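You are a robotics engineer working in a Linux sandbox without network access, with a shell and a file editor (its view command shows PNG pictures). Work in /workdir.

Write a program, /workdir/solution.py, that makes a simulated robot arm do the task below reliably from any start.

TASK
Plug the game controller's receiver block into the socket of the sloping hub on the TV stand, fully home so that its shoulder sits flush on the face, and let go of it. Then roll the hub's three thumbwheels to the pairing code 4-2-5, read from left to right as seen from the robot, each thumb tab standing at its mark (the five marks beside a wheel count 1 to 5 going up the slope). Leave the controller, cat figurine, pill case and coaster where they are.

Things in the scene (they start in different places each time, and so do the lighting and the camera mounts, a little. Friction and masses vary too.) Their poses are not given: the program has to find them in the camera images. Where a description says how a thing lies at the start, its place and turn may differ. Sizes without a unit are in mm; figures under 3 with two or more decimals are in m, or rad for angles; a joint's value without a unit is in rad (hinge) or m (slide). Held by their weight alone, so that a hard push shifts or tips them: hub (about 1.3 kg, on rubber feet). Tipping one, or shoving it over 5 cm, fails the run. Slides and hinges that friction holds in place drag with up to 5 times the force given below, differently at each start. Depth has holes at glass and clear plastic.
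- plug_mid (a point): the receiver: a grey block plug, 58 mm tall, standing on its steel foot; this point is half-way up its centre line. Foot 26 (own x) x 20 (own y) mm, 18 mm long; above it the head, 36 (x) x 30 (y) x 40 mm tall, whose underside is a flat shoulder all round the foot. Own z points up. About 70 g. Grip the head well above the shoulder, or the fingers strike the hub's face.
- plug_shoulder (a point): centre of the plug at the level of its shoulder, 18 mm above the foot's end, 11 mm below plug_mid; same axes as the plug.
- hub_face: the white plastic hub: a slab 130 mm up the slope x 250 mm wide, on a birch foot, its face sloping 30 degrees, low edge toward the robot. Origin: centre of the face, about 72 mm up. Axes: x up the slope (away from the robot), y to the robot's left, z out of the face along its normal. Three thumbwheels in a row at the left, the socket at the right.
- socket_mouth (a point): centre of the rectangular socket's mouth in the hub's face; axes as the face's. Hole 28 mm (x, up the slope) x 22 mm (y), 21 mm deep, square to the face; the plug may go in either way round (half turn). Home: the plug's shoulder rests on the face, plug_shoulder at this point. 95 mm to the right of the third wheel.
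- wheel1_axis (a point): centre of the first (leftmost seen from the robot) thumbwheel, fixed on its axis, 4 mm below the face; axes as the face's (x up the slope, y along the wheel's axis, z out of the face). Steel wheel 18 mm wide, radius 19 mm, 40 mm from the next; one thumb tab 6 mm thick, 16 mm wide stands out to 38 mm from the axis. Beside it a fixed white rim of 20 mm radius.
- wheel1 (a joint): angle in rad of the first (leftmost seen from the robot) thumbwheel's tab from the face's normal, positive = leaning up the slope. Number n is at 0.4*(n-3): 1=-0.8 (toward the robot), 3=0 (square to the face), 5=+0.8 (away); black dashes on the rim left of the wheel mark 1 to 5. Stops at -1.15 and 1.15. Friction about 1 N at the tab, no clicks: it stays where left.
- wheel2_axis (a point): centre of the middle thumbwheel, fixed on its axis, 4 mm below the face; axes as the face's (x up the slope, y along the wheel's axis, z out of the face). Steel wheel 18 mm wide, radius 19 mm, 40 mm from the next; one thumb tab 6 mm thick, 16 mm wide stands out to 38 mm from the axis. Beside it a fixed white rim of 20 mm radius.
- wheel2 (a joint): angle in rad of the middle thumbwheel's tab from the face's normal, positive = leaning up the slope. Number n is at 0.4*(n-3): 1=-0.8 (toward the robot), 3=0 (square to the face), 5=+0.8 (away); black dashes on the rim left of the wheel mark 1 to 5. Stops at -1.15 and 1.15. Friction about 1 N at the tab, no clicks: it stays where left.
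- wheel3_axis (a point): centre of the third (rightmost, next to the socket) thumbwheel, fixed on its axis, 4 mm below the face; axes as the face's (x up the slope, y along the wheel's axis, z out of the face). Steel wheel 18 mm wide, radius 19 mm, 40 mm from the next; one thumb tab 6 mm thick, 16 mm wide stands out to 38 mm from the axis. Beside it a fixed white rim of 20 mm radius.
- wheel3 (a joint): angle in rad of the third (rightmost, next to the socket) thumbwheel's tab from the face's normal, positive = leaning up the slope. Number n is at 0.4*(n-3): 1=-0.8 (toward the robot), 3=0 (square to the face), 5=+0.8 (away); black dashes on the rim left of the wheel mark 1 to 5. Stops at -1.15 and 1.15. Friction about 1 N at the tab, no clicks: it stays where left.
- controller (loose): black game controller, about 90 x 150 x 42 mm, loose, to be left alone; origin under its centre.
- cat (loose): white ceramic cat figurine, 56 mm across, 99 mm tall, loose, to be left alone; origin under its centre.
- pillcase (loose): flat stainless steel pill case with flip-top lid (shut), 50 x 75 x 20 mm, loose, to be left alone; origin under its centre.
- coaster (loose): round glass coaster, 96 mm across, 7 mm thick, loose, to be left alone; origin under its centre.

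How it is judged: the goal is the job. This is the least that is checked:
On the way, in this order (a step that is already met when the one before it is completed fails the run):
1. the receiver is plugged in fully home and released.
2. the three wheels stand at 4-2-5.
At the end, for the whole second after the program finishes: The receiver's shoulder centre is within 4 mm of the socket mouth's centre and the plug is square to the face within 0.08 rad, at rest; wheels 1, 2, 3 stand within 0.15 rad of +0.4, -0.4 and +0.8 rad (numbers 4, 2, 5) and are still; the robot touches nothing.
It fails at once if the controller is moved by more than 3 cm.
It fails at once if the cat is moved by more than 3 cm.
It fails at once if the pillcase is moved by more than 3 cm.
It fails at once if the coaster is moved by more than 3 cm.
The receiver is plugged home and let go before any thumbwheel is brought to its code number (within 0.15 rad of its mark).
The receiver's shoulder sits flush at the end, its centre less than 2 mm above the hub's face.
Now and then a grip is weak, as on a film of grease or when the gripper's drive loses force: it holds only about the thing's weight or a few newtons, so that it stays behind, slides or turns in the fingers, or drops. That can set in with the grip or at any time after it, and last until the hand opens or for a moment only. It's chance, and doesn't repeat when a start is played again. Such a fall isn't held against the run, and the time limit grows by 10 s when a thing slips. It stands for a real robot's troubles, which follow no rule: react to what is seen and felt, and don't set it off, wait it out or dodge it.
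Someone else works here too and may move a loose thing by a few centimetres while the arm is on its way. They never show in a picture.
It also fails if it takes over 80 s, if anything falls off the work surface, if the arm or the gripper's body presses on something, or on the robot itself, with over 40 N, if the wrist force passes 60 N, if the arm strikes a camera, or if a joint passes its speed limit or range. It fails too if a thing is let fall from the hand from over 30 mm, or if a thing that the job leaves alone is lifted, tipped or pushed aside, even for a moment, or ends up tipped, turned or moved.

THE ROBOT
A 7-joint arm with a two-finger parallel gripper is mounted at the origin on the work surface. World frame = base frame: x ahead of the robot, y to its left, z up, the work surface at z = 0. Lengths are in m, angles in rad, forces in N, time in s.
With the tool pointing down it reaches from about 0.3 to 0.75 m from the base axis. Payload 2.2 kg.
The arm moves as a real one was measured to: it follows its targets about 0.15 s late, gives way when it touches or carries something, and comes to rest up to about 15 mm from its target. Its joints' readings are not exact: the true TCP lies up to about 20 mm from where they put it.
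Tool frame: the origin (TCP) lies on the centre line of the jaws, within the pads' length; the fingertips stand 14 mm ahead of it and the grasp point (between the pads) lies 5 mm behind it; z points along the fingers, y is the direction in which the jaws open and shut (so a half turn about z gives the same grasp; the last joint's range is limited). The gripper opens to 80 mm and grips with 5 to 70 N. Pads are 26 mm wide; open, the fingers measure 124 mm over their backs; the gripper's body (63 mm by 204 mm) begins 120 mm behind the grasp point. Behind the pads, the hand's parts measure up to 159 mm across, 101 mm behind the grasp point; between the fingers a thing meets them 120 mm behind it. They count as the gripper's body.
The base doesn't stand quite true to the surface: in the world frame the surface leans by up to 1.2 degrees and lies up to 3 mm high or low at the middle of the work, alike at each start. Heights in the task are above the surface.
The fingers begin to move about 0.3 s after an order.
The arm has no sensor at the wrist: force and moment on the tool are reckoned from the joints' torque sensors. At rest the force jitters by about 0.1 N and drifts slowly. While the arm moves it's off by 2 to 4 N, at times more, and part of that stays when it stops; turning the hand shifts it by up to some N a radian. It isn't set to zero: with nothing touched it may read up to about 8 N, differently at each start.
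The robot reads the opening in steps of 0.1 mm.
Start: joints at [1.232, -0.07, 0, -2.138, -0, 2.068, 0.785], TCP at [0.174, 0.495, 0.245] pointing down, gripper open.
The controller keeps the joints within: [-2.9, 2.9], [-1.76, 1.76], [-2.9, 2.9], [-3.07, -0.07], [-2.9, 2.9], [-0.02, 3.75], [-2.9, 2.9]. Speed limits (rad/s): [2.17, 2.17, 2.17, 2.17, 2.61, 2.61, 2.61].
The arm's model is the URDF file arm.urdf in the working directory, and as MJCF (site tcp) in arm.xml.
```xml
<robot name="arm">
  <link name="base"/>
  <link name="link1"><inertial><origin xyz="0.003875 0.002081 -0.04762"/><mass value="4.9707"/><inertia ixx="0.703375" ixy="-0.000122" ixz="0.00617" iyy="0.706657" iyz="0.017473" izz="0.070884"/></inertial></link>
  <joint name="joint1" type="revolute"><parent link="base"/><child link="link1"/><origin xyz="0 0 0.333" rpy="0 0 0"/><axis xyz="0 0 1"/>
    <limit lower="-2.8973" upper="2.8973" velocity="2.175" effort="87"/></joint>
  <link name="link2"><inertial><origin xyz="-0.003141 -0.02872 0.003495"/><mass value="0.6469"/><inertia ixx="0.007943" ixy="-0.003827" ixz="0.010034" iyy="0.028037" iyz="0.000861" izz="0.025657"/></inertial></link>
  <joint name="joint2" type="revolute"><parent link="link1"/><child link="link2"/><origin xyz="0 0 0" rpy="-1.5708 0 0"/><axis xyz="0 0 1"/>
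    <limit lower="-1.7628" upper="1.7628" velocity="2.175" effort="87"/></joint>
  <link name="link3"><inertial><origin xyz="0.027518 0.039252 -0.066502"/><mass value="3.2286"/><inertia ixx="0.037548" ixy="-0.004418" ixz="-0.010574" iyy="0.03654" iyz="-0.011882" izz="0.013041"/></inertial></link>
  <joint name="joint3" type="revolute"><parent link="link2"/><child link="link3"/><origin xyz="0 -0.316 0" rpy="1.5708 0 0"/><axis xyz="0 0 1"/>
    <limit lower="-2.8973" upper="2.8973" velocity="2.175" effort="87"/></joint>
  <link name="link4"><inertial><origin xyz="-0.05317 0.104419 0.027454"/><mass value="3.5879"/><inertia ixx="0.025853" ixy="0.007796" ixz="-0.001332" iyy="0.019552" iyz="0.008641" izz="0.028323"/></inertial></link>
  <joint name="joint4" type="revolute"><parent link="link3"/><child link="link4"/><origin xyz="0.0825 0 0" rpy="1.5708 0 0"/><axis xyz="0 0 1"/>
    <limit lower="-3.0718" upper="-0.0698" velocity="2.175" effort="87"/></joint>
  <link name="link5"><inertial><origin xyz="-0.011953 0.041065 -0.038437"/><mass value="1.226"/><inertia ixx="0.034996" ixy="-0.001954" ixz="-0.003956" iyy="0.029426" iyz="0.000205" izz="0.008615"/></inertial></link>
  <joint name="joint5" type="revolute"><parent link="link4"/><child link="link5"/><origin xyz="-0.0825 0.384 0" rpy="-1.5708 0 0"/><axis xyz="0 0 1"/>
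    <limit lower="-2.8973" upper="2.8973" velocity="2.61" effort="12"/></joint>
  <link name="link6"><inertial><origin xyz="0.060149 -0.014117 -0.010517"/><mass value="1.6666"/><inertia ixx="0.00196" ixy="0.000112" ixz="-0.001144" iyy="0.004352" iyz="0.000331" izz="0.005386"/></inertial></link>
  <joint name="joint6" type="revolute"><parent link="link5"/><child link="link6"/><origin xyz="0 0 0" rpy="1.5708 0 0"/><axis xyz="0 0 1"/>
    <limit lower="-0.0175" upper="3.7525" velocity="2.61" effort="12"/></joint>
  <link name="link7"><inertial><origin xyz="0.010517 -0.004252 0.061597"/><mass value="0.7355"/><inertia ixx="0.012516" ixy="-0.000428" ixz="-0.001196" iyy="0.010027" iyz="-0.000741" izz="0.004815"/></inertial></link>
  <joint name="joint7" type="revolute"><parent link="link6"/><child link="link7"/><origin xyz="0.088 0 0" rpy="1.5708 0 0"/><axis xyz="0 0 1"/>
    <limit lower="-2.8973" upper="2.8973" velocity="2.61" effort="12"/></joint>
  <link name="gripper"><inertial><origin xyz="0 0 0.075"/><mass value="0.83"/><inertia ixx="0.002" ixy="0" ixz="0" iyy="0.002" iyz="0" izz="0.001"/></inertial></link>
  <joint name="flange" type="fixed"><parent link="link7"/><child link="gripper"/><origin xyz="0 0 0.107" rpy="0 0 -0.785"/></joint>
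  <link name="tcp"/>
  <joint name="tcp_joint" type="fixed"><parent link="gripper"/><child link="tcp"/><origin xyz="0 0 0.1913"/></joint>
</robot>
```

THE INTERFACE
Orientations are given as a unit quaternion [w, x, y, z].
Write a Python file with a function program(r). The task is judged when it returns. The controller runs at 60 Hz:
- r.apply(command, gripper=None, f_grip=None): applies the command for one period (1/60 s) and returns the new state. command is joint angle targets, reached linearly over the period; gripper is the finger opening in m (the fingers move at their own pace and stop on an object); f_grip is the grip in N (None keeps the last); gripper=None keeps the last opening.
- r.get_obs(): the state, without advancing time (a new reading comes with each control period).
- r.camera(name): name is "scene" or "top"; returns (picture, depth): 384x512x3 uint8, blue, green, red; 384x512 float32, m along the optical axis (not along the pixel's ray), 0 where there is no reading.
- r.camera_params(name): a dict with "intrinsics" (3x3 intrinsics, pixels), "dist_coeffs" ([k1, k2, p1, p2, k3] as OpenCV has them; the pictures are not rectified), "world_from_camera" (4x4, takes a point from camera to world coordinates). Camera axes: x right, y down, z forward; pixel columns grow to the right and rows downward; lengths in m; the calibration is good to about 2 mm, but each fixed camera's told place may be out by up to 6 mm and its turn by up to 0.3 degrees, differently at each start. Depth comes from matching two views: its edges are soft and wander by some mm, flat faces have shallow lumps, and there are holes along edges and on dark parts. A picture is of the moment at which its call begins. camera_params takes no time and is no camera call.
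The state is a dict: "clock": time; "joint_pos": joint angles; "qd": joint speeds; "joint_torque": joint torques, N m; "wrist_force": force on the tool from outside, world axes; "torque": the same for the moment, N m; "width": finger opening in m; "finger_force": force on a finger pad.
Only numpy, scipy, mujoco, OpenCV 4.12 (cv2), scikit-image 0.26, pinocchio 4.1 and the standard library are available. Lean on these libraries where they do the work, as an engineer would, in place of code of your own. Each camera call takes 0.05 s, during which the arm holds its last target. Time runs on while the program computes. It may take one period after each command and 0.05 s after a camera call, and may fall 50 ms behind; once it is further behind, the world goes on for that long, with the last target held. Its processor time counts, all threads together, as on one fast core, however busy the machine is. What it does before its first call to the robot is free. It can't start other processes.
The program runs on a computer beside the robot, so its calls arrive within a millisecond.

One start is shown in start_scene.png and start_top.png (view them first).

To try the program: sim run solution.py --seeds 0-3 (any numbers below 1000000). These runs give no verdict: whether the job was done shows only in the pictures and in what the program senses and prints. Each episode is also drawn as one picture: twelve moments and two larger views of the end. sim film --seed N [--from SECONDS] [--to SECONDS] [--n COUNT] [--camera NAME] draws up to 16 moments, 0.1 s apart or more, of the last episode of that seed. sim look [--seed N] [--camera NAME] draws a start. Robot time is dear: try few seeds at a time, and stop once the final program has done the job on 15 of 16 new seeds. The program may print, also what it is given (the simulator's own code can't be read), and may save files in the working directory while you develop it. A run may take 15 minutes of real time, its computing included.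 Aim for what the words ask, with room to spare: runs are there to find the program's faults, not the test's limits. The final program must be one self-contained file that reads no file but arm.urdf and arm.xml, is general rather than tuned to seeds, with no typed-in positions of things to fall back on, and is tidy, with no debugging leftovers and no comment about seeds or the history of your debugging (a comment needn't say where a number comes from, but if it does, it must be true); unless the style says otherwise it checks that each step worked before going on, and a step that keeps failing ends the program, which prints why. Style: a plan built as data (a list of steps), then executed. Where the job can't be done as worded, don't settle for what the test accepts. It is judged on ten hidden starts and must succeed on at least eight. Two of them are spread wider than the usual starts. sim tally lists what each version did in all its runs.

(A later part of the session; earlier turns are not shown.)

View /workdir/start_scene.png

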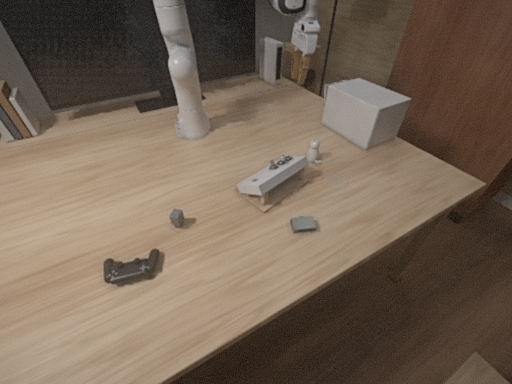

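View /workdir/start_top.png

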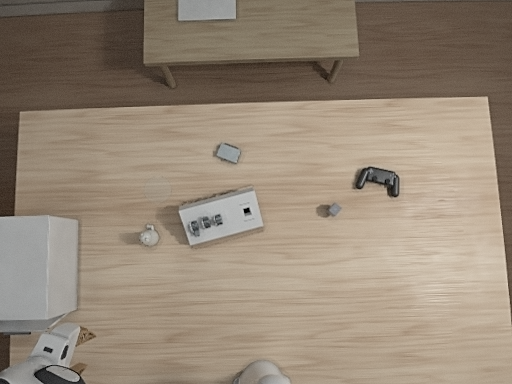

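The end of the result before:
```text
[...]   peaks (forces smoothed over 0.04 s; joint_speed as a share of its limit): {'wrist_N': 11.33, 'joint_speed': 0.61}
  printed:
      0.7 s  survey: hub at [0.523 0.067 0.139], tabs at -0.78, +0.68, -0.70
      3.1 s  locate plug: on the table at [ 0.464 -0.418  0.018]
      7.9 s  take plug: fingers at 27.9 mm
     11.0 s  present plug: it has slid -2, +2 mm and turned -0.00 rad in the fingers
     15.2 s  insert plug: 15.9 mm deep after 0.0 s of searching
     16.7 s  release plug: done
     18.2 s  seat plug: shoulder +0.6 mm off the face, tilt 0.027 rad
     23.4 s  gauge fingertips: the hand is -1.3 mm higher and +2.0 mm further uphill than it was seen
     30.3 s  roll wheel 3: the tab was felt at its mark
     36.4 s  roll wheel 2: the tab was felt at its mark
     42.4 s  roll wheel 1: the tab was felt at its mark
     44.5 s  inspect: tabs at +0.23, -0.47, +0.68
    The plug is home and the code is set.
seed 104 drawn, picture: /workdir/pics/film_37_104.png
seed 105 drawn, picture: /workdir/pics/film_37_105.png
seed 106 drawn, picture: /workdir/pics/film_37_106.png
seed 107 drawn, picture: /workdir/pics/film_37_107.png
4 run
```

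```bash
cd /workdir && cat > dev/extra.py <<'E'
def _x(self):
    at=self.corner_at;o=[];b=self.belief;st=b.save()
    for side,p in ((-1,(65,50,-14)),(1,(-65,50,-8))):
        p=np.array(p)*MM;n=np.array((-side,0,0))
        o.append(self.feel_slab(side,p,tuple(n),at(side,(p[0]+n[0]*.018,p[1],.055)),at(side,p+n*.018+(0,0,.01)))/MM)
        b.restore(st);self.arm.move(at(side,p+n*.01),at(side,(p[0]+n[0]*.01,p[1],.055)),speed=.2)
    return str(np.round(o,1))
PLAN.insert(8,Step('extra',_x))
E
cat solution.py dev/extra.py dev/tail.py > dev/rec_solution.py; sim run dev/rec_solution.py --seeds 105,107
```

```text
seed 105: ran (65.75 s, 1.5 s of it while the program computed)
  peaks (forces smoothed over 0.04 s; joint_speed as a share of its limit): {'wrist_N': 11.1, 'joint_speed': 0.58}; upsets: ['plug was moved 29 mm at 3.9 s']
  printed:
      0.7 s  survey: hub at [ 0.596  0.164 -0.   ], tabs at -0.47, +0.25, -0.25
      2.9 s  locate plug: on the table at [ 0.511 -0.29   0.018]
      5.1 s  take plug: failed: the plug has been moved
      7.0 s  locate plug: on the table at [ 0.532 -0.272  0.018]
     11.9 s  take plug: fingers at 28.0 mm
     14.8 s  present plug: it has slid -0, +2 mm and turned +0.00 rad in the fingers
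     20.3 s  insert plug: failed: the plug did not go into the socket
     21.4 s  present plug: it has slid -1, -4 mm and turned +0.04 rad in the fingers
     28.8 s  insert plug: 19.1 mm deep after 3.0 s of searching
     30.4 s  release plug: done
     31.8 s  seat plug: shoulder +0.4 mm off the face, tilt 0.028 rad
     37.5 s  gauge fingertips: the hand is +0.6 mm higher and +7.4 mm further uphill than it was seen
     44.1 s  extra: [ 0.  -1.7]
     50.1 s  roll wheel 3: the tab was felt at its mark
     56.2 s  roll wheel 2: the tab was felt at its mark
     62.6 s  roll wheel 1: the tab was felt at its mark
     64.3 s  inspect: tabs at +0.28, -0.41, +0.60
    The plug is home and the code is set.
    rec 8675
seed 107: ran (51.95 s, 1.08 s of it while the program computed)
  peaks (forces smoothed over 0.04 s; joint_speed as a share of its limit): {'wrist_N': 10.69, 'joint_speed': 0.61}
  printed:
      0.7 s  survey: hub at [0.523 0.067 0.139], tabs at -0.78, +0.68, -0.70
      3.2 s  locate plug: on the table at [ 0.464 -0.418  0.017]
      7.9 s  take plug: fingers at 27.9 mm
     11.0 s  present plug: it has slid -1, +2 mm and turned -0.00 rad in the fingers
     15.1 s  insert plug: 15.3 mm deep after 0.0 s of searching
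     16.7 s  release plug: done
     18.2 s  seat plug: shoulder +0.7 mm off the face, tilt 0.005 rad
     23.3 s  gauge fingertips: the hand is -1.0 mm higher and +1.1 mm further uphill than it was seen
     30.0 s  extra: [ 0.1 -2.1]
     36.4 s  roll wheel 3: the tab was felt at its mark
     42.5 s  roll wheel 2: the tab was felt at its mark
     48.5 s  roll wheel 1: the tab was felt at its mark
     50.6 s  inspect: tabs at +0.22, -0.47, +0.69
    The plug is home and the code is set.
    rec 6381
seed 105 drawn, picture: /workdir/pics/film_39_105.png
seed 107 drawn, picture: /workdir/pics/film_39_107.png
2 run
```

```bash
cd /workdir && python dev/s10.py 8675 6381; python dev/s1.py 8675 | cut -c1-200; python dev/s1.py 6381 | cut -c1-200; python dev/s9.py 8675 6381; cat > dev/s14.py <<'E'
from rp import *
R=[]
for a in sys.argv[1:]:
    k,i=a.split(':');L=load(k);b=at(L,int(i),'after');R.append(show(b,b.frame('hub')[:3,3],(60,36),8,['hub']))
cv2.imwrite('dev/b.png',np.vstack(R))
E
python dev/s14.py 8675:-1 8675:-2 6381:-1
```

View /workdir/dev/a.png

View /workdir/dev/b.png

```text
8675 hub moved [-0.26 -0.1  -1.86] start [-0.47  0.25 -0.25] end err [-0.12 -0.02 -0.19]
   wheel 3 way 1.0 t 46.8 ff 1.2 first -0.21 far 0.90 release 0.84 read 0.61 rel mm 2.0
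   wheel 2 way -1.0 t 52.4 ff 2.1 first 0.32 far -0.51 release -0.41 read -0.42 rel mm 2.8
   wheel 1 way 1.0 t 58.8 ff 1.0 first -0.40 far 0.43 release 0.39 read 0.28 rel mm 1.2
6381 hub moved [  3.52   0.52 -22.97] start [-0.78  0.68 -0.7 ] end err [-0.23 -0.09 -0.13]
   wheel 3 way 1.0 t 32.7 ff 1.5 first -0.59 far 0.88 release 0.84 read 0.67 rel mm 1.1
   wheel 2 way -1.0 t 39.1 ff 1.9 first 0.74 far -0.53 release -0.46 read -0.49 rel mm 1.9
   wheel 1 way 1.0 t 45.1 ff 1.9 first -0.73 far 0.47 release 0.46 read 0.17 rel mm 0.4
0 0.3 hand innov [0. 0. 0. 0. 0. 0.] hub [596.09 163.82  -0.46] [('plug', [38.0, 55.0]), ('plug', [40.0, 56.0]), ('plug', [24.0, 54.0]), ('plug', [19.0, 47.0]), ('plug', [23.0, 71.0]), ('plug', [23.0,
1 2.8 hand innov [ -7.91   4.36 -12.79 -10.33  25.    20.78] hub [-0.18  1.33 -0.33] [('plug', [37.0, 55.0]), ('plug', [38.0, 55.0]), ('plug', [25.0, 53.0]), ('plug', [20.0, 48.0]), ('plug', [22.0, 69
     plug table [ 510.83 -289.67   17.98] [   2.68   -4.53   -0.02    0.45    0.03 -161.18]
2 5.1 hand innov [-1.58  1.08  1.18  4.97  1.22 -0.66] hub [-0.78 -1.09  0.49] [('hand', [48.0, 58.0]), ('hand', [49.0, 58.0]), ('plug', [4.0, 32.0])]
3 6.9 hand innov [ 0.5  -1.35 -0.34 -0.49 -0.05  0.26] hub [-0.89  0.24  0.17] [('plug', [36.0, 53.0]), ('plug', [37.0, 54.0]), ('plug', [24.0, 53.0]), ('plug', [25.0, 52.0]), ('plug', [24.0, 55.0]), 
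     plug table [ 531.46 -271.96   18.01] [  6.05  -2.98   0.01   0.19   0.08 145.21]
4 9.1 hand innov [-0.92  0.69  0.3   1.17  0.29  0.66] hub [ 0.01 -0.28  0.06] [('hand', [50.0, 58.0]), ('hand', [50.0, 58.0]), ('plug', [21.0, 33.0])]
     plug table [ 530.99 -272.1    18.02] [  5.58  -3.12   0.02   0.42   0.18 148.87]
5 14.8 hand innov [ 0.18 -0.51 -0.76 -0.19  1.17 -0.85] hub [0.26 0.08 1.44] [('plug', [31.0, 47.0]), ('plug', [31.0, 47.0]), ('plug', [32.0, 47.0]), ('plug', [32.0, 47.0]), ('plug', [31.0, 46.0]), ('
     plug hand [ 2.53  0.04 28.66] [0.45 0.04 1.39 0.21 1.51 0.01]
6 15.9 hand innov [ 0.58 -0.38 -0.14 -0.16  0.19 -0.6 ] hub [ 0.23 -0.14  1.82] [('hub', [155.0, 227.0]), ('hand', [64.0, 91.0]), ('hand', [65.0, 91.0]), ('plug', [27.0, 47.0])]
     plug hand [ 2.45  0.05 28.55] [ 0.37  0.05  1.28  0.18  5.27 -0.05]
7 19.2 hand innov [ 0.23 -0.37  0.8  -0.26 -0.27  0.  ] hub [ 0.02 -0.04  1.64] [('plug', [24.0, 40.0]), ('plug', [25.0, 44.0]), ('plug', [14.0, 33.0]), ('plug', [13.0, 37.0]), ('plug', [16.0, 33.0]),
     plug hand [ 2.43  0.04 28.55] [ 0.35  0.04  1.28  0.18  5.52 -0.05]
8 21.3 hand innov [-0.    0.07 -0.02  0.19 -0.54 -0.24] hub [-0.18 -0.09 -1.4 ] [('plug', [30.0, 47.0]), ('plug', [31.0, 48.0]), ('plug', [30.0, 48.0]), ('plug', [30.0, 48.0]), ('plug', [29.0, 49.0]),
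     plug hand [ 1.63  0.07 23.23] [-0.8   0.03 -0.29  0.25 29.84  0.1 ]
9 22.6 hand innov [ 0.06 -0.04 -0.22 -0.25 -0.07  0.43] hub [ 0.16 -0.07  0.73] [('hub', [150.0, 227.0]), ('hand', [63.0, 80.0]), ('hand', [64.0, 80.0]), ('plug', [25.0, 46.0])]
     plug hand [ 1.51  0.08 23.6 ] [-0.91  0.03  0.08  0.35 40.37  0.1 ]
10 31.7 hand innov [-1.59  0.8  -0.68 -0.14  0.69  0.93] hub [-0.05 -0.05 -0.15] [('hand', [43.0, 63.0]), ('hand', [42.0, 63.0]), ('plug', [40.0, 58.0]), ('plug', [41.0, 57.0]), ('plug', [39.0, 59.0])
     plug hub [ -1.03 -85.01   0.45] [ -1.03  -0.01   0.45  -9.54 -25.92 -10.31]
11 64.1 hand innov [0. 0. 0. 0. 0. 0.] hub [0. 0. 0.] [('hub', [168.0, 244.0])]
     plug hub [ -1.02 -85.01   0.44] [ -1.02  -0.01   0.44  -9.49 -25.7  -10.38]
0 0.3 hand innov [0. 0. 0. 0. 0. 0.] hub [523.06  66.72 138.89] [('plug', [40.0, 59.0]), ('plug', [41.0, 59.0]), ('plug', [25.0, 54.0]), ('plug', [28.0, 53.0]), ('plug', [27.0, 54.0]), ('plug', [28.0,
1 3.0 hand innov [ -7.23   1.88 -14.66  -5.55  29.03  16.98] hub [-0.72  3.2  -0.57] [('plug', [40.0, 57.0]), ('plug', [43.0, 59.0]), ('plug', [28.0, 54.0]), ('plug', [29.0, 54.0]), ('plug', [29.0, 53
     plug table [ 463.74 -418.01   18.  ] [  -1.82   -6.18    0.      0.     -0.19 -179.44]
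2 5.1 hand innov [-2.62 -0.76  1.51  1.95  4.72 -0.1 ] hub [-0.56 -1.04  0.3 ] [('hand', [45.0, 49.0]), ('hand', [45.0, 49.0]), ('plug', [24.0, 36.0])]
     plug table [ 463.08 -419.35   17.99] [  -2.48   -7.52   -0.01    0.08   -0.32 -170.6 ]
3 10.9 hand innov [ 1.05  1.02  0.87  0.31 -1.54  0.48] hub [ 0.37 -0.08  2.75] [('plug', [28.0, 49.0]), ('plug', [28.0, 48.0]), ('plug', [28.0, 49.0]), ('plug', [28.0, 49.0]), ('plug', [27.0, 47.0]),
     plug hand [ 5.65 -0.   27.67] [-1.73 -0.    1.31  0.02 -4.26  0.07]
4 12.0 hand innov [ 0.39 -0.41  0.76  0.54 -1.47 -0.5 ] hub [-0.07  0.01  2.24] [('hub', [172.0, 233.0]), ('hand', [51.0, 74.0]), ('hand', [51.0, 74.0]), ('plug', [30.0, 48.0])]
     plug hand [ 5.17  0.   27.57] [-2.21  0.    1.21  0.13 -3.81  0.06]
5 18.1 hand innov [ 0.16  0.13 -0.56  0.14 -0.46 -0.13] hub [-0.07 -0.15 -0.54] [('hand', [28.0, 53.0]), ('hand', [31.0, 53.0]), ('plug', [43.0, 55.0]), ('plug', [44.0, 55.0]), ('plug', [44.0, 56.0]),
     plug hub [ -0.5  -84.92   0.7 ] [-0.5   0.08  0.7  -5.16 -1.49 -8.9 ]
6 50.3 hand innov [0. 0. 0. 0. 0. 0.] hub [0. 0. 0.] [('hub', [179.0, 240.0])]
     plug hub [ -0.5  -84.92   0.69] [-0.5   0.08  0.69 -5.15 -1.45 -8.91]
```

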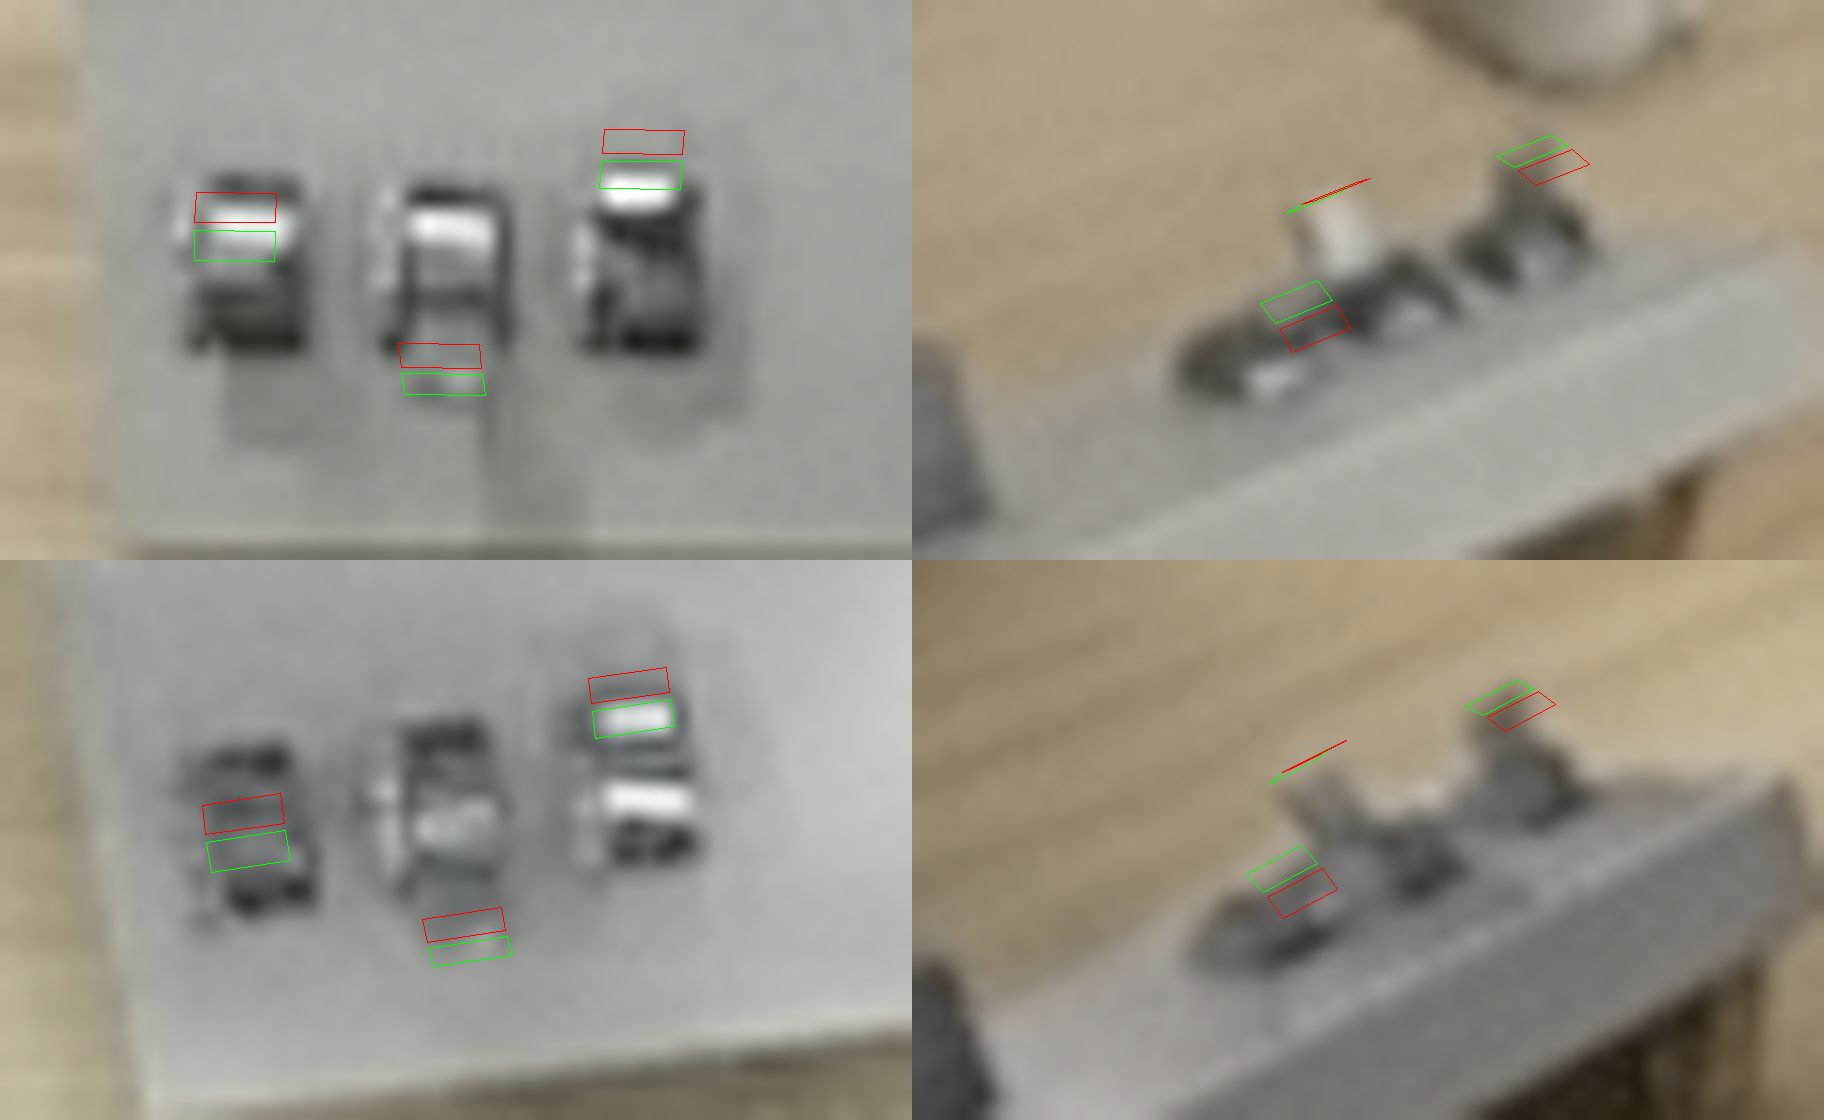

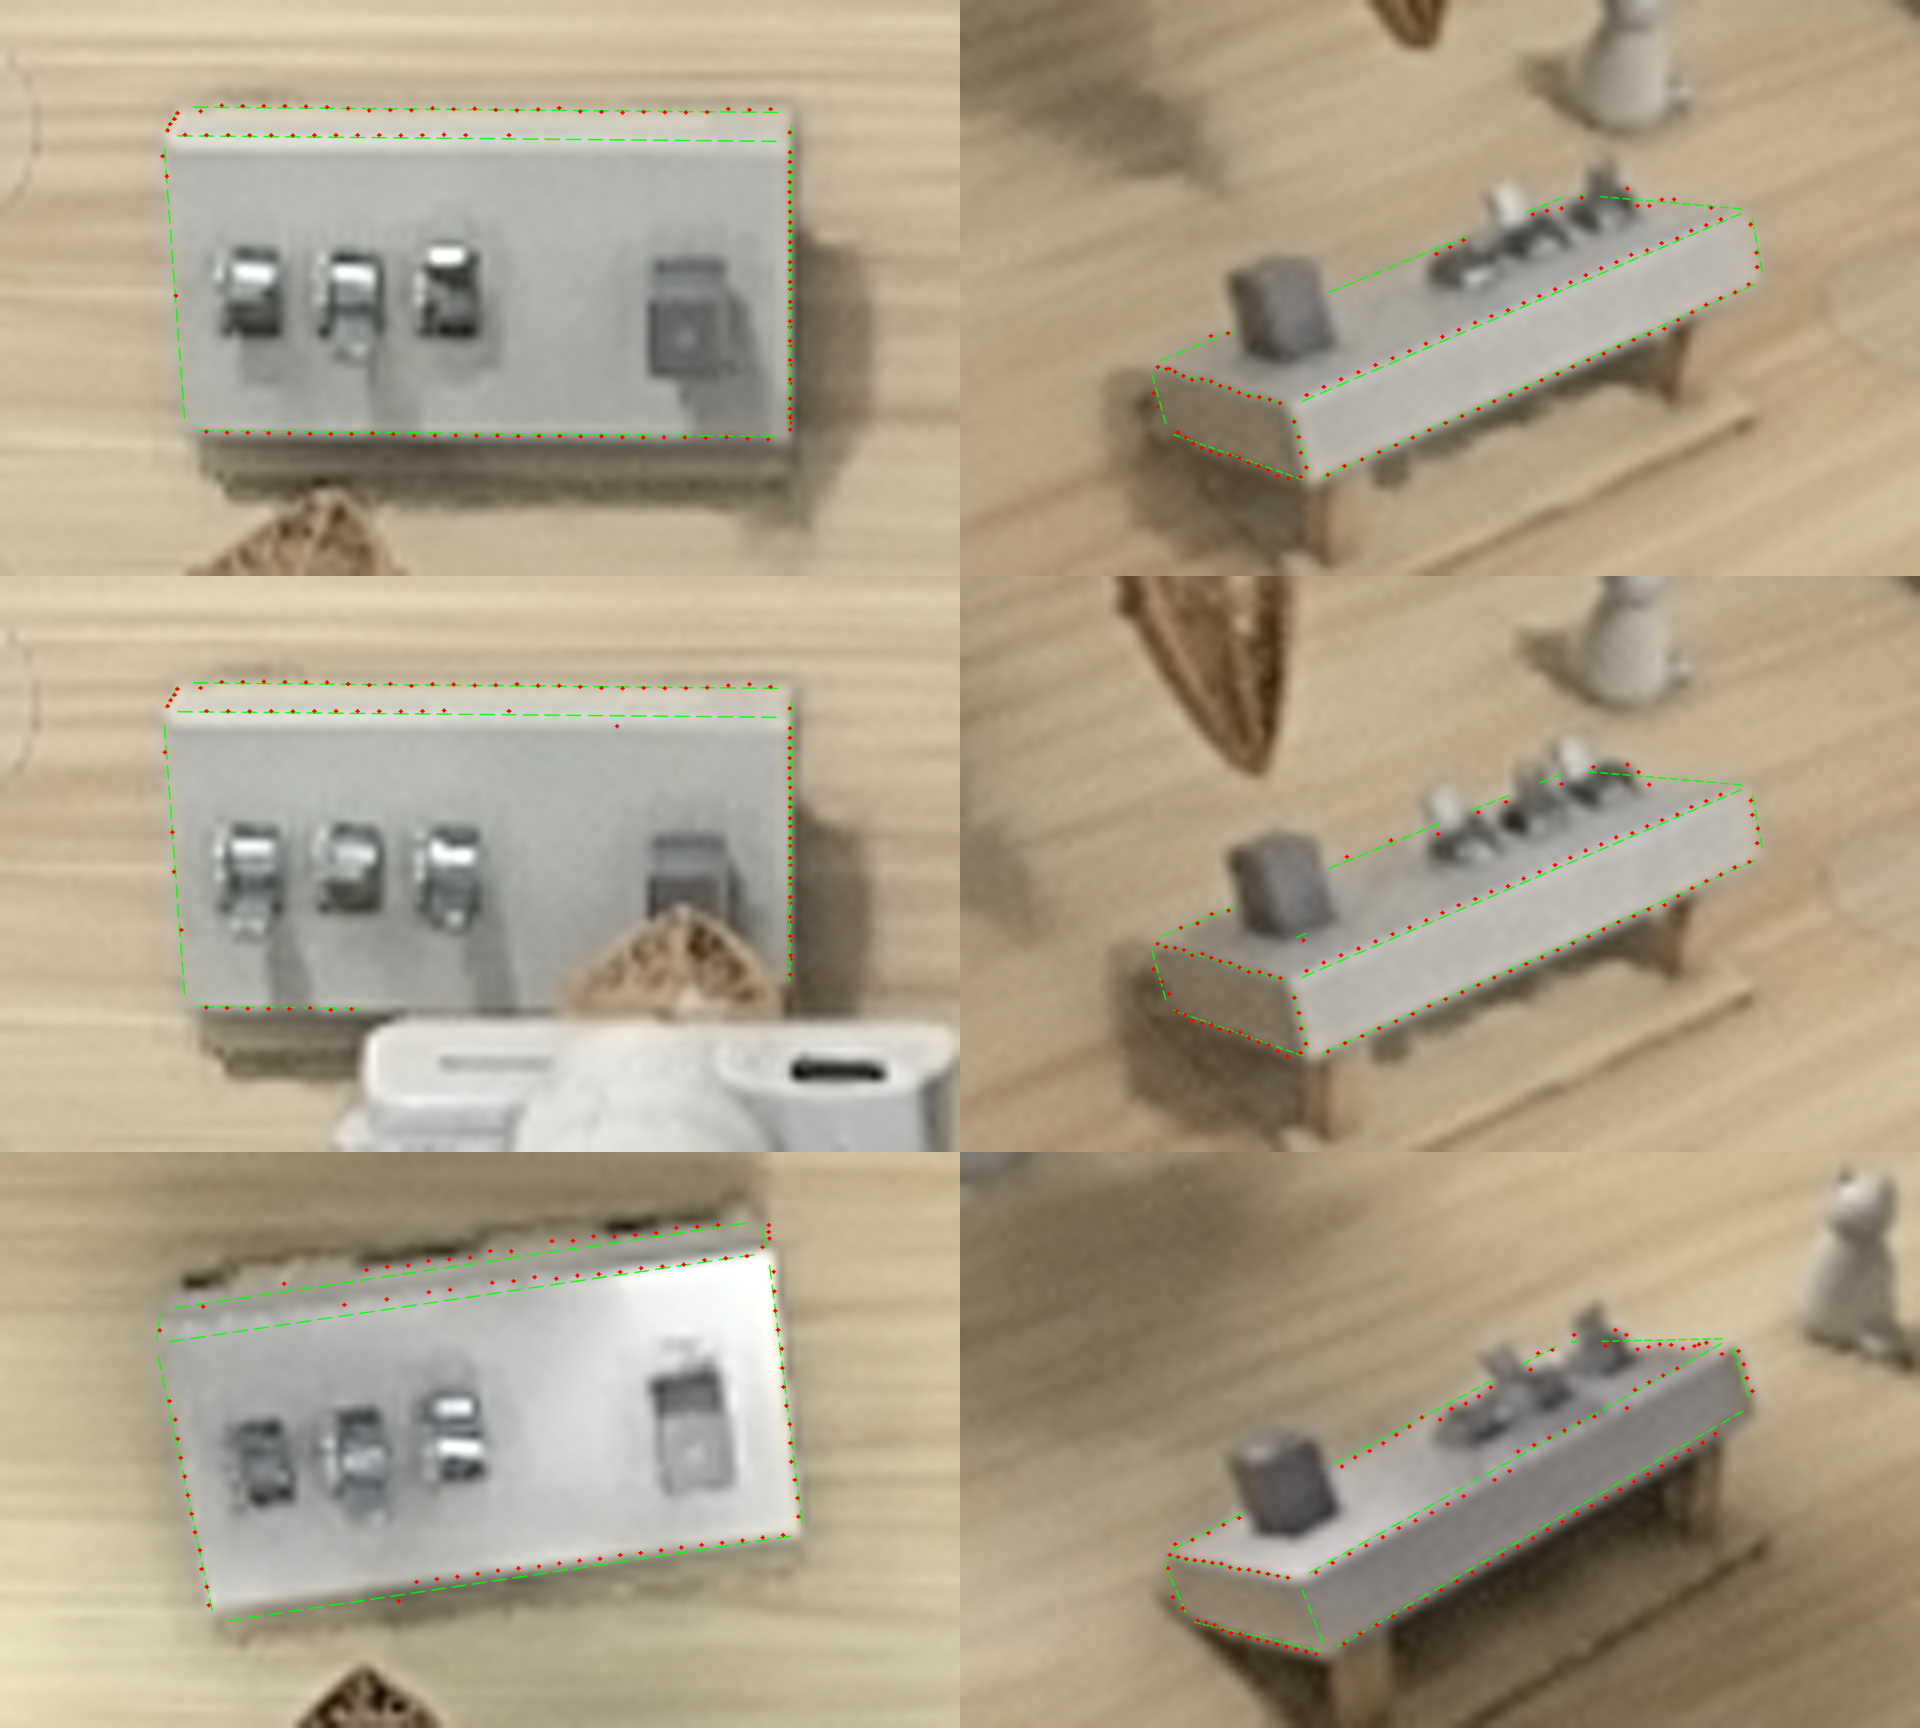

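```bash
cd /workdir && python dev/s3.py 8675 16 20 6; python dev/s3.py 8675 23.5 28.8 8; python dev/s1.py 8675 6 7 9 10 >/dev/null
```

View /workdir/dev/a.png

```text
16.06 S [  2.9 -84.1  56.8] err [ 2.5  0.9  0.5  0.6 -5.4 -0.3] F [ 1.4 -3.7  0.8] w 28.0 29.4
16.16 S [  4.5 -84.4  56.6] err [ 4.   0.6  0.8 -0.2 -8.5 -2.1] F [ 0.7 -3.4  1.7] w 28.0 29.4
16.26 S [  2.8 -86.3  54.8] err [ 2.3 -1.3 -0.1 -2.2 -4.7 -3.9] F [ 1.8 -2.6  1.3] w 28.0 29.4
16.36 S [  0.3 -87.6  52.4] err [-0.3 -2.7 -1.5 -3.6  0.9 -3.7] F [ 2.4 -2.1  1.5] w 28.0 29.4
16.46 S [ -1.3 -86.7  51.3] err [-1.9 -1.7 -1.6 -3.1  4.  -1.9] F [ 2.2 -2.7  1.7] w 28.0 29.4
16.56 S [ -1.5 -84.6  51.3] err [-2.1  0.4 -0.5 -1.2  3.7  1.3] F [ 2.6 -2.7  1.2] w 28.0 29.4
16.66 S [ -1.  -84.   51.2] err [-1.6  0.9  0.5 -0.5  2.3  2. ] F [ 1.7 -2.8  1.2] w 28.0 29.4
16.76 S [ -0.4 -85.1  50.3] err [-1.  -0.1  0.7 -1.1  1.4  0.1] F [ 2.9 -1.2  1.2] w 28.0 29.4
16.86 S [ -0.3 -85.8  48.7] err [-0.9 -0.8  0.2 -1.4  1.3 -1. ] F [ 1.3 -3.3  2.1] w 28.0 29.4
16.96 S [ -0.2 -85.3  47.1] err [-0.8 -0.4 -0.2 -0.7  1.1 -0.7] F [ 1.4 -2.8  2.4] w 28.0 29.4
17.06 S [ -0.  -84.5  45.9] err [-0.6  0.5 -0.3  0.2  1.   0.5] F [ 1.1 -3.2  2.5] w 28.0 29.4
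17.16 S [  0.3 -84.3  45.3] err [-0.3  0.7  0.1  0.3  0.6  0.7] F [ 0.3 -3.7  4.6] w 28.0 29.4
17.26 S [  0.6 -84.6  45.3] err [ 0.   0.4  1.1  0.2 -0.1  0.3] F [ 0.8 -3.5  3.4] w 28.0 29.4
17.36 S [  0.7 -84.7  45.2] err [ 0.1  0.2  1.7  0.1 -0.5  0.1] F [ 0.3 -3.   4.7] w 28.0 29.4
17.46 S [  0.5 -84.7  44.9] err [-0.   0.2  2.1  0.2 -0.5  0.1] F [-0.1 -2.3  4.8] w 28.0 29.4
17.56 S [  0.5 -84.7  44.3] err [-0.   0.2  2.1  0.3 -0.7  0.1] F [ 0.4 -1.7  4.8] w 28.0 29.4
17.66 S [  0.7 -84.7  43.7] err [ 0.1  0.2  2.   0.4 -0.9  0. ] F [-0.6 -0.9  5.1] w 28.2 29.4
17.76 S [  0.9 -84.7  43.1] err [ 0.3  0.2  1.9  0.4 -0.9  0. ] F [ 0.2 -1.   6.1] w 28.2 29.4
17.86 S [  1.  -84.7  42.6] err [ 0.4  0.3  1.9  0.4 -0.9  0. ] F [ 1.4 -1.2  6.8] w 28.2 29.4
17.96 S [  1.  -84.7  42.4] err [ 0.4  0.3  2.   0.4 -0.8  0.1] F [ 1.4 -1.2  5.8] w 28.2 29.4
18.06 S [  0.8 -84.7  42.3] err [ 0.2  0.2  2.   0.3 -0.5  0.1] F [ 1.  -1.4  5. ] w 28.2 29.4
18.16 S [  0.6 -84.7  42. ] err [ 0.   0.3  1.9  0.4 -0.2  0.1] F [ 0.3 -2.5  5.8] w 28.2 29.4
18.26 S [  0.5 -84.7  41.6] err [-0.1  0.3  1.8  0.4 -0.2  0.3] F [ 0.2 -2.7  5.5] w 28.2 29.4
18.36 S [  0.4 -84.6  41.3] err [-0.1  0.3  1.8  0.3  0.1  0.3] F [ 0.3 -3.1  6. ] w 28.3 29.4
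18.46 S [  0.3 -84.5  40.4] err [-0.2  0.3  1.8  0.1 -0.   0.2] F [-0.3 -3.4  8.4] w 28.3 29.4
18.56 S [  0.3 -84.5  40. ] err [-0.2  0.2  2.8 -0.1 -0.3  0.2] F [-1.7 -3.1 13.1] w 27.7 45.0
18.66 S [  0.3 -84.6  40. ] err [-0.2  0.1  4.3 -0.4 -0.3  0.4] F [-1.  -2.6 13. ] w 27.7 45.0
18.76 S [  0.4 -84.6  40. ] err [-0.2  0.1  5.3 -0.5 -0.5  0.6] F [-0.6 -2.6 13.1] w 27.7 45.0
18.86 S [  0.6 -84.5  40.2] err [ 0.   0.2  5.6 -0.4 -0.8  0.7] F [ 0.1 -2.5  7.7] w 27.7 45.0
18.96 S [  1.2 -84.3  40.5] err [ 0.7  0.3  3.6  0.1 -1.8  0.5] F [ 0.6 -1.6  1. ] w 27.7 45.0
19.41   [  1.5 -84.6  41. ] err [ 0.8  0.2  1.   0.2 -1.6  0.2] F [ 0.8 -2.   0.6] w 27.7 45.0
19.51   [  1.4 -84.7  40.9] err [ 0.7  0.2  0.4  0.2 -1.3  0.2] F [ 0.3 -2.3  1.2] w 27.7 45.0
19.61   [  2.  -84.5  41.4] err [ 1.3  0.4  0.5  0.5 -2.6  0.3] F [-0.9 -3.8  0.3] w 27.7 45.0
19.71   [  4.5 -83.6  43.6] err [ 3.8  1.2  0.4  2.  -7.9  0.6] F [ 0.8 -3.1 -0.1] w 27.7 45.0
19.81   [  7.1 -82.6  47.5] err [  6.2   2.1  -0.5   3.5 -12.8   0.9] F [ 2.1 -1.7 -1.1] w 27.7 45.0
19.91   [  6.  -82.8  53.3] err [ 5.1  1.9 -1.8  2.1 -9.8  0. ] F [ 0.9 -1.6 -2. ] w 27.7 45.0
23.53 S [  0.9 -85.4  44.2] err [-1.  -0.5  0.3 -1.   4.   0.6] F [ 0.  -4.7  1.7] w 27.7 45.0
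23.67 S [  0.5 -85.3  42.4] err [-1.5 -0.4 -0.1 -0.8  4.7  0.8] F [-0.1 -3.8  2.5] w 27.7 45.0
23.80 S [  0.7 -84.6  40.8] err [-1.2  0.3 -0.3  0.3  3.2  1.4] F [ 0.1 -3.6  2.9] w 27.7 45.0
23.93 S [  1.2 -84.6  40.4] err [-0.7  0.3  0.6  0.4  2.4  1.4] F [-1.8 -3.   6.9] w 27.7 45.0
24.07 S [  1.4 -84.6  40.4] err [-0.5  0.3  1.5  0.4  1.8  1.2] F [-1.3 -2.9  5. ] w 27.7 45.0
24.20 S [  1.5 -84.7  40.4] err [-0.5  0.3  1.9  0.4  1.7  1.2] F [-1.2 -3.   5.6] w 27.7 45.0
24.33 S [  1.5 -84.7  40.4] err [-0.4  0.2  2.3  0.4  1.5  1.1] F [-1.4 -2.8  6.3] w 27.7 45.0
24.47 S [  1.5 -84.7  40.4] err [-0.1  0.3  2.6  0.5  1.2  1.1] F [-1.  -3.4  7. ] w 27.7 45.0
24.60 S [  1.3 -84.6  40.2] err [ 0.8  0.3  2.5  1.  -0.7  0.7] F [-0.1 -3.6  9.4] w 27.7 45.0
24.73 S [  1.1 -84.6  40.1] err [ 2.   0.3  2.4  1.2 -3.2  0. ] F [ 0.2 -2.1 11.9] w 27.7 45.0
24.87 S [  0.7 -84.7  40.2] err [ 3.1  0.3  2.5  1.5 -6.3 -0.4] F [ 1.9 -2.8  5.8] w 27.7 45.0
25.00 S [  0.5 -84.6  40.2] err [ 3.8  0.3  2.2  1.9 -8.3 -0.6] F [ 0.6 -3.5  5.7] w 27.7 45.0
25.13 S [  0.7 -84.7  40.2] err [ 3.3  0.3  2.2  1.7 -7.9 -0.6] F [-0.3 -1.5  5.6] w 27.7 45.0
25.27 S [  0.9 -84.7  40.3] err [ 2.2  0.2  2.3  1.2 -6.9 -0.3] F [-0.1 -1.3  5.6] w 27.7 45.0
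25.40 S [  1.1 -84.8  40.4] err [ 1.   0.1  2.5 -0.1 -4.  -0.1] F [-0.2 -1.4  6.1] w 27.7 45.0
25.53 S [  1.4 -84.9  40.4] err [-0.2 -0.   2.6 -1.3 -0.8 -0.5] F [-1.6 -0.6  6.4] w 27.7 45.0
25.67 S [  2.1 -85.1  40.5] err [-1.  -0.2  2.7 -2.1  1.3 -2.9] F [-1.4 -3.   5.1] w 27.7 45.0
25.80 S [  3.7 -85.3  40.5] err [-0.7 -0.3  2.7 -1.9  1.7 -3. ] F [-0.  -2.8  5.1] w 27.7 45.0
25.93 S [  5.6 -85.3  40.5] err [-0.4 -0.3  2.8 -1.4  1.2 -1.8] F [-0.5 -3.1  5.4] w 27.7 45.0
26.07 S [  7.  -85.2  40.5] err [-0.3 -0.4  3.  -1.2  0.5 -1. ] F [-0.6 -4.7  5.1] w 27.7 45.0
26.20 S [  7.  -84.8  40.4] err [-0.6 -0.8  3.1 -0.9  0.5 -0.5] F [-0.7 -5.   6.4] w 27.7 45.0
26.33 S [  6.8 -84.8  40.3] err [ 0.2 -1.1  3.3 -0.9  0.9 -0.6] F [ 0.3 -4.5  7.2] w 27.7 45.0
26.47 S [  6.5 -84.8  40.3] err [ 1.2 -1.1  3.3 -0.7  0.6 -0.5] F [ 1.3 -4.3  9. ] w 27.7 45.0
26.60 S [  6.3 -84.6  40.2] err [ 2.4 -1.   3.2  0.2 -1.7  0.4] F [ 3.  -5.1 10.9] w 27.7 45.0
26.73 S [  5.  -83.8  40.2] err [ 2.6 -0.2  3.2  1.7 -3.8  2.8] F [ 2.8 -4.7  8.8] w 27.7 45.0
26.87 S [  2.4 -82.7  40.1] err [ 1.4  1.   3.   2.5 -3.5  2.8] F [ 3.7 -3.   9.1] w 27.7 45.0
27.00 S [  1.5 -82.8  40. ] err [ 2.   0.8  2.9  2.3 -4.6  1.7] F [ 4.3 -2.3 10.2] w 27.7 45.0
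27.13 S [ -0.3 -82.9  39.9] err [ 1.6  0.7  2.8  1.6 -3.   1. ] F [ 3.7 -2.7  8.7] w 27.7 45.0
27.27 S [ -3.4 -83.1  38.5] err [-0.   0.6  1.4  2.2 -2.7  0.1] F [ 6.2 -1.3  1.2] w 27.7 45.0
27.40 S [ -2.9 -83.   37.2] err [ 0.7  0.6  0.5  2.4 -3.3  0. ] F [ 2.8 -3.   0.9] w 27.7 45.0
27.53 S [ -2.9 -82.9  35. ] err [ 0.6  0.3  0.1  2.2 -2.5  0.3] F [ 3.5 -2.9  1.2] w 27.7 45.0
27.67 S [ -2.9 -82.9  33.1] err [ 0.6  0.2  0.4  2.1 -2.2  0.5] F [ 2.6 -3.1  3.2] w 27.7 45.0
27.80 S [ -2.9 -82.9  31. ] err [ 0.6  0.1  0.7  2.2 -2.3  0.4] F [ 3.6 -2.   4. ] w 27.7 45.0
27.93 S [ -2.8 -82.9  28.6] err [ 0.7  0.2  0.7  2.3 -2.6  0.6] F [ 3.5 -2.5  2.6] w 27.7 45.0
28.07 S [ -2.9 -82.9  26. ] err [ 0.6  0.1  0.5  2.2 -2.4  0.7] F [ 2.7 -3.4  2.6] w 27.7 45.0
28.20 S [ -2.8 -82.9  23.6] err [ 0.7  0.2  0.4  2.1 -2.5  0.8] F [ 2.4 -2.9  2.2] w 27.7 45.0
28.33 S [ -2.4 -82.9  22.5] err [ 1.1  0.1  1.8  2.  -3.3  1. ] F [ 0.8 -2.5 11.5] w 27.7 45.0
28.47 S [ -2.4 -83.   22.5] err [ 1.1  0.1  4.   1.7 -3.3  1.3] F [ 1.3 -2.4 11.6] w 27.7 45.0
28.60 S [ -2.5 -83.   22.5] err [ 1.   0.1  5.4  1.4 -3.1  1.6] F [ 2.2 -2.5 12.5] w 27.7 45.0
28.73 S [ -2.1 -82.9  22.8] err [ 1.1  0.2  4.3  1.1 -3.1  1.3] F [ 1.1 -3.6  5.4] w 27.7 45.0
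```

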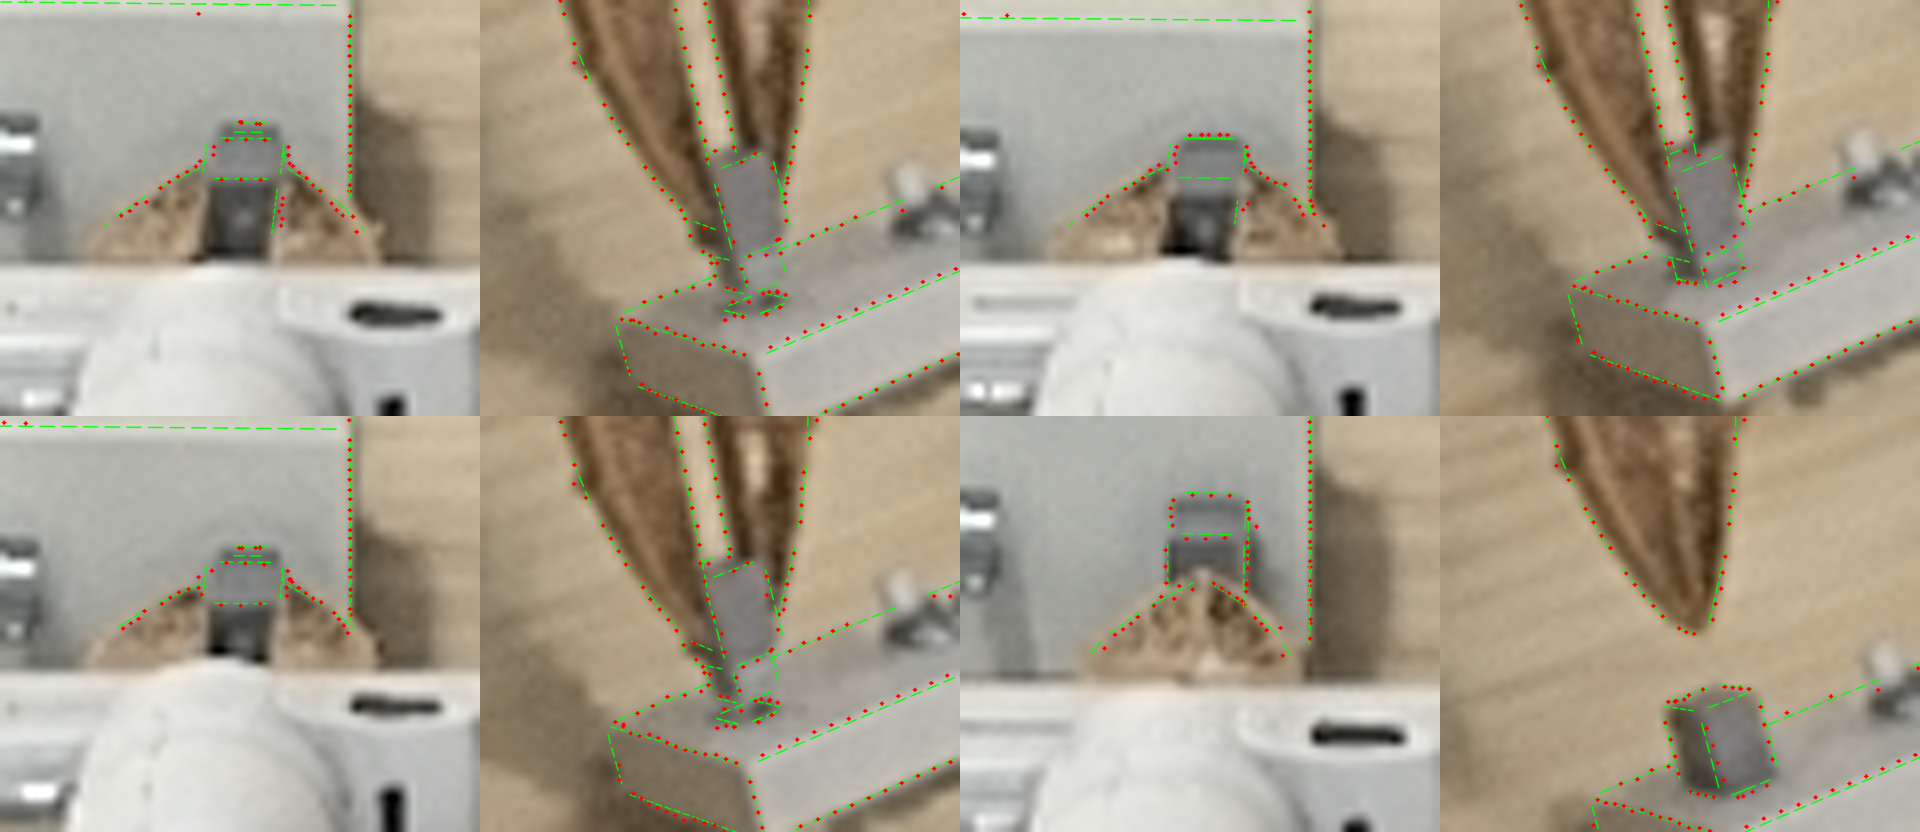

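```bash
cd /workdir && cat > dev/s15.py <<'E'
from rp import *
import solution as S
base=S.Edges.strength
def mk(f):
    def s(self,step):return f(step) if self.body=='hand' else colour_distance(step)
    return s
V={'now':lambda s:colour_distance(s)*(s[...,0]>.4*s[...,2]),
'b-.5r':lambda s:2*np.maximum(s[...,0]-.5*s[...,2],0),
'b-.7r':lambda s:2.5*np.maximum(s[...,0]-.7*s[...,2],0),
'b-.3r':lambda s:1.4*np.maximum(s[...,0]-.3*s[...,2],0),
'pol.7':lambda s:colour_distance(s)*(s[...,0]>.7*s[...,2]),
'any':colour_distance}
D=[]
for k in '9570 4820 2783 9968 2852 8675 6381'.split():
    L=load(k);n=len(L['looks']);T=[s for s in L['steps'] if s[1]['clock']<L['looks'][-1]['t']-12][-1][2]
    for i in range(n-4,n-1):
        b=at(L,i,'after');R=inv(b.frame('hub'))@b.frame('hand')
        if np.linalg.norm(R[:2,3]-SOCKET[:2])<.02:D.append((k,i,b,b.save(),(inv(b.frame('hub',T))@b.hand(b.q,T))[:3,3]))
for name,f in V.items():
    S.Edges.strength=mk(f);E=[];Q=[]
    for k,i,b,st,truth in D:
        e=[]
        for d in(0,1):
            b.restore(st);H=b.frame('hub');b.x[b.SLACK]+=d*H[:3,:3]@(truth-(inv(H)@b.frame('hand'))[:3,3]);b.loosen(b.SLACK,.004);b.plug_on=None if b.plug_on!='hand' else 'hand'
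            Q.append(share(b.refit({'hand':3})['hand']));e.append(((inv(b.frame('hub'))@b.frame('hand'))[:3,3]-truth)*1e3)
        E.append(np.mean(e,0))
    E=np.array(E);print(name,'mean',E.mean(0),'sd',E.std(0),'share %.2f min %.2f'%(np.mean(Q),min(Q)));print('   x',E[:,0].round(1))
print([d[:2] for d in D])
E
python dev/s15.py
```

```text
now mean [-2.19 -0.14  1.04] sd [2.31 0.5  1.23] share 0.73 min 0.45
   x [-4.3 -3.5 -5.  -2.6 -1.7 -1.7 -1.9 -1.6 -1.  -1.4 -0.5 -0.5 -1.3 -0.9  0.4 -5.1 -5.5 -8.5 -0.6 -0.1  1.5]
b-.5r mean [-2.06 -0.44 -0.16] sd [1.94 0.6  1.98] share 0.28 min 0.13
   x [-3.  -3.6 -3.6 -3.  -2.7 -2.6 -0.9 -0.6  0.4 -0.5 -2.  -1.1 -2.   0.  -2.1 -4.8 -5.4 -6.5 -0.3  0.6  0.4]
b-.7r mean [-1.23 -0.68 -0.88] sd [1.41 1.88 2.04] share 0.25 min 0.14
   x [ 1.1 -0.1 -2.1 -2.1 -1.1 -1.9 -1.7 -1.1 -0.6  0.1 -0.1  0.3 -2.6  0.5 -1.7 -3.1 -3.  -4.1 -1.   1.1 -2.4]
b-.3r mean [-2.58 -0.18 -0.7 ] sd [1.93 0.49 1.48] share 0.58 min 0.45
   x [-3.7 -4.2 -4.6 -3.  -2.  -1.9 -1.9 -1.9 -1.6 -0.9 -1.1 -1.2 -2.8 -1.4 -2.4 -5.5 -5.9 -7.4 -0.6  0.1 -0.3]
pol.7 mean [-2.12 -1.14  1.31] sd [2.11 1.57 2.48] share 0.28 min 0.21
   x [-3.9 -2.7 -3.7 -4.1 -2.8 -3.4  0.2  1.5 -1.6 -0.1 -2.3 -1.1 -0.7  0.7 -4.4 -3.5 -4.  -7.3  0.2  0.  -1.5]
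any mean [-1.97 -0.04  1.85] sd [2.41 1.11 2.29] share 0.73 min 0.50
   x [-3.7 -5.  -4.7 -2.6 -1.7 -1.7 -1.7 -1.6 -1.  -1.4 -0.5  0.  -1.   0.6  0.8 -4.3 -4.8 -8.1  1.9  1.7 -2.4]
[('9570', 4), ('9570', 5), ('9570', 6), ('4820', 6), ('4820', 7), ('4820', 8), ('2783', 4), ('2783', 5), ('2783', 6), ('9968', 8), ('9968', 9), ('9968', 10), ('2852', 8), ('2852', 9), ('2852', 10), ('8675', 8), ('8675', 9), ('8675', 10), ('6381', 3), ('6381', 4), ('6381', 5)]
```

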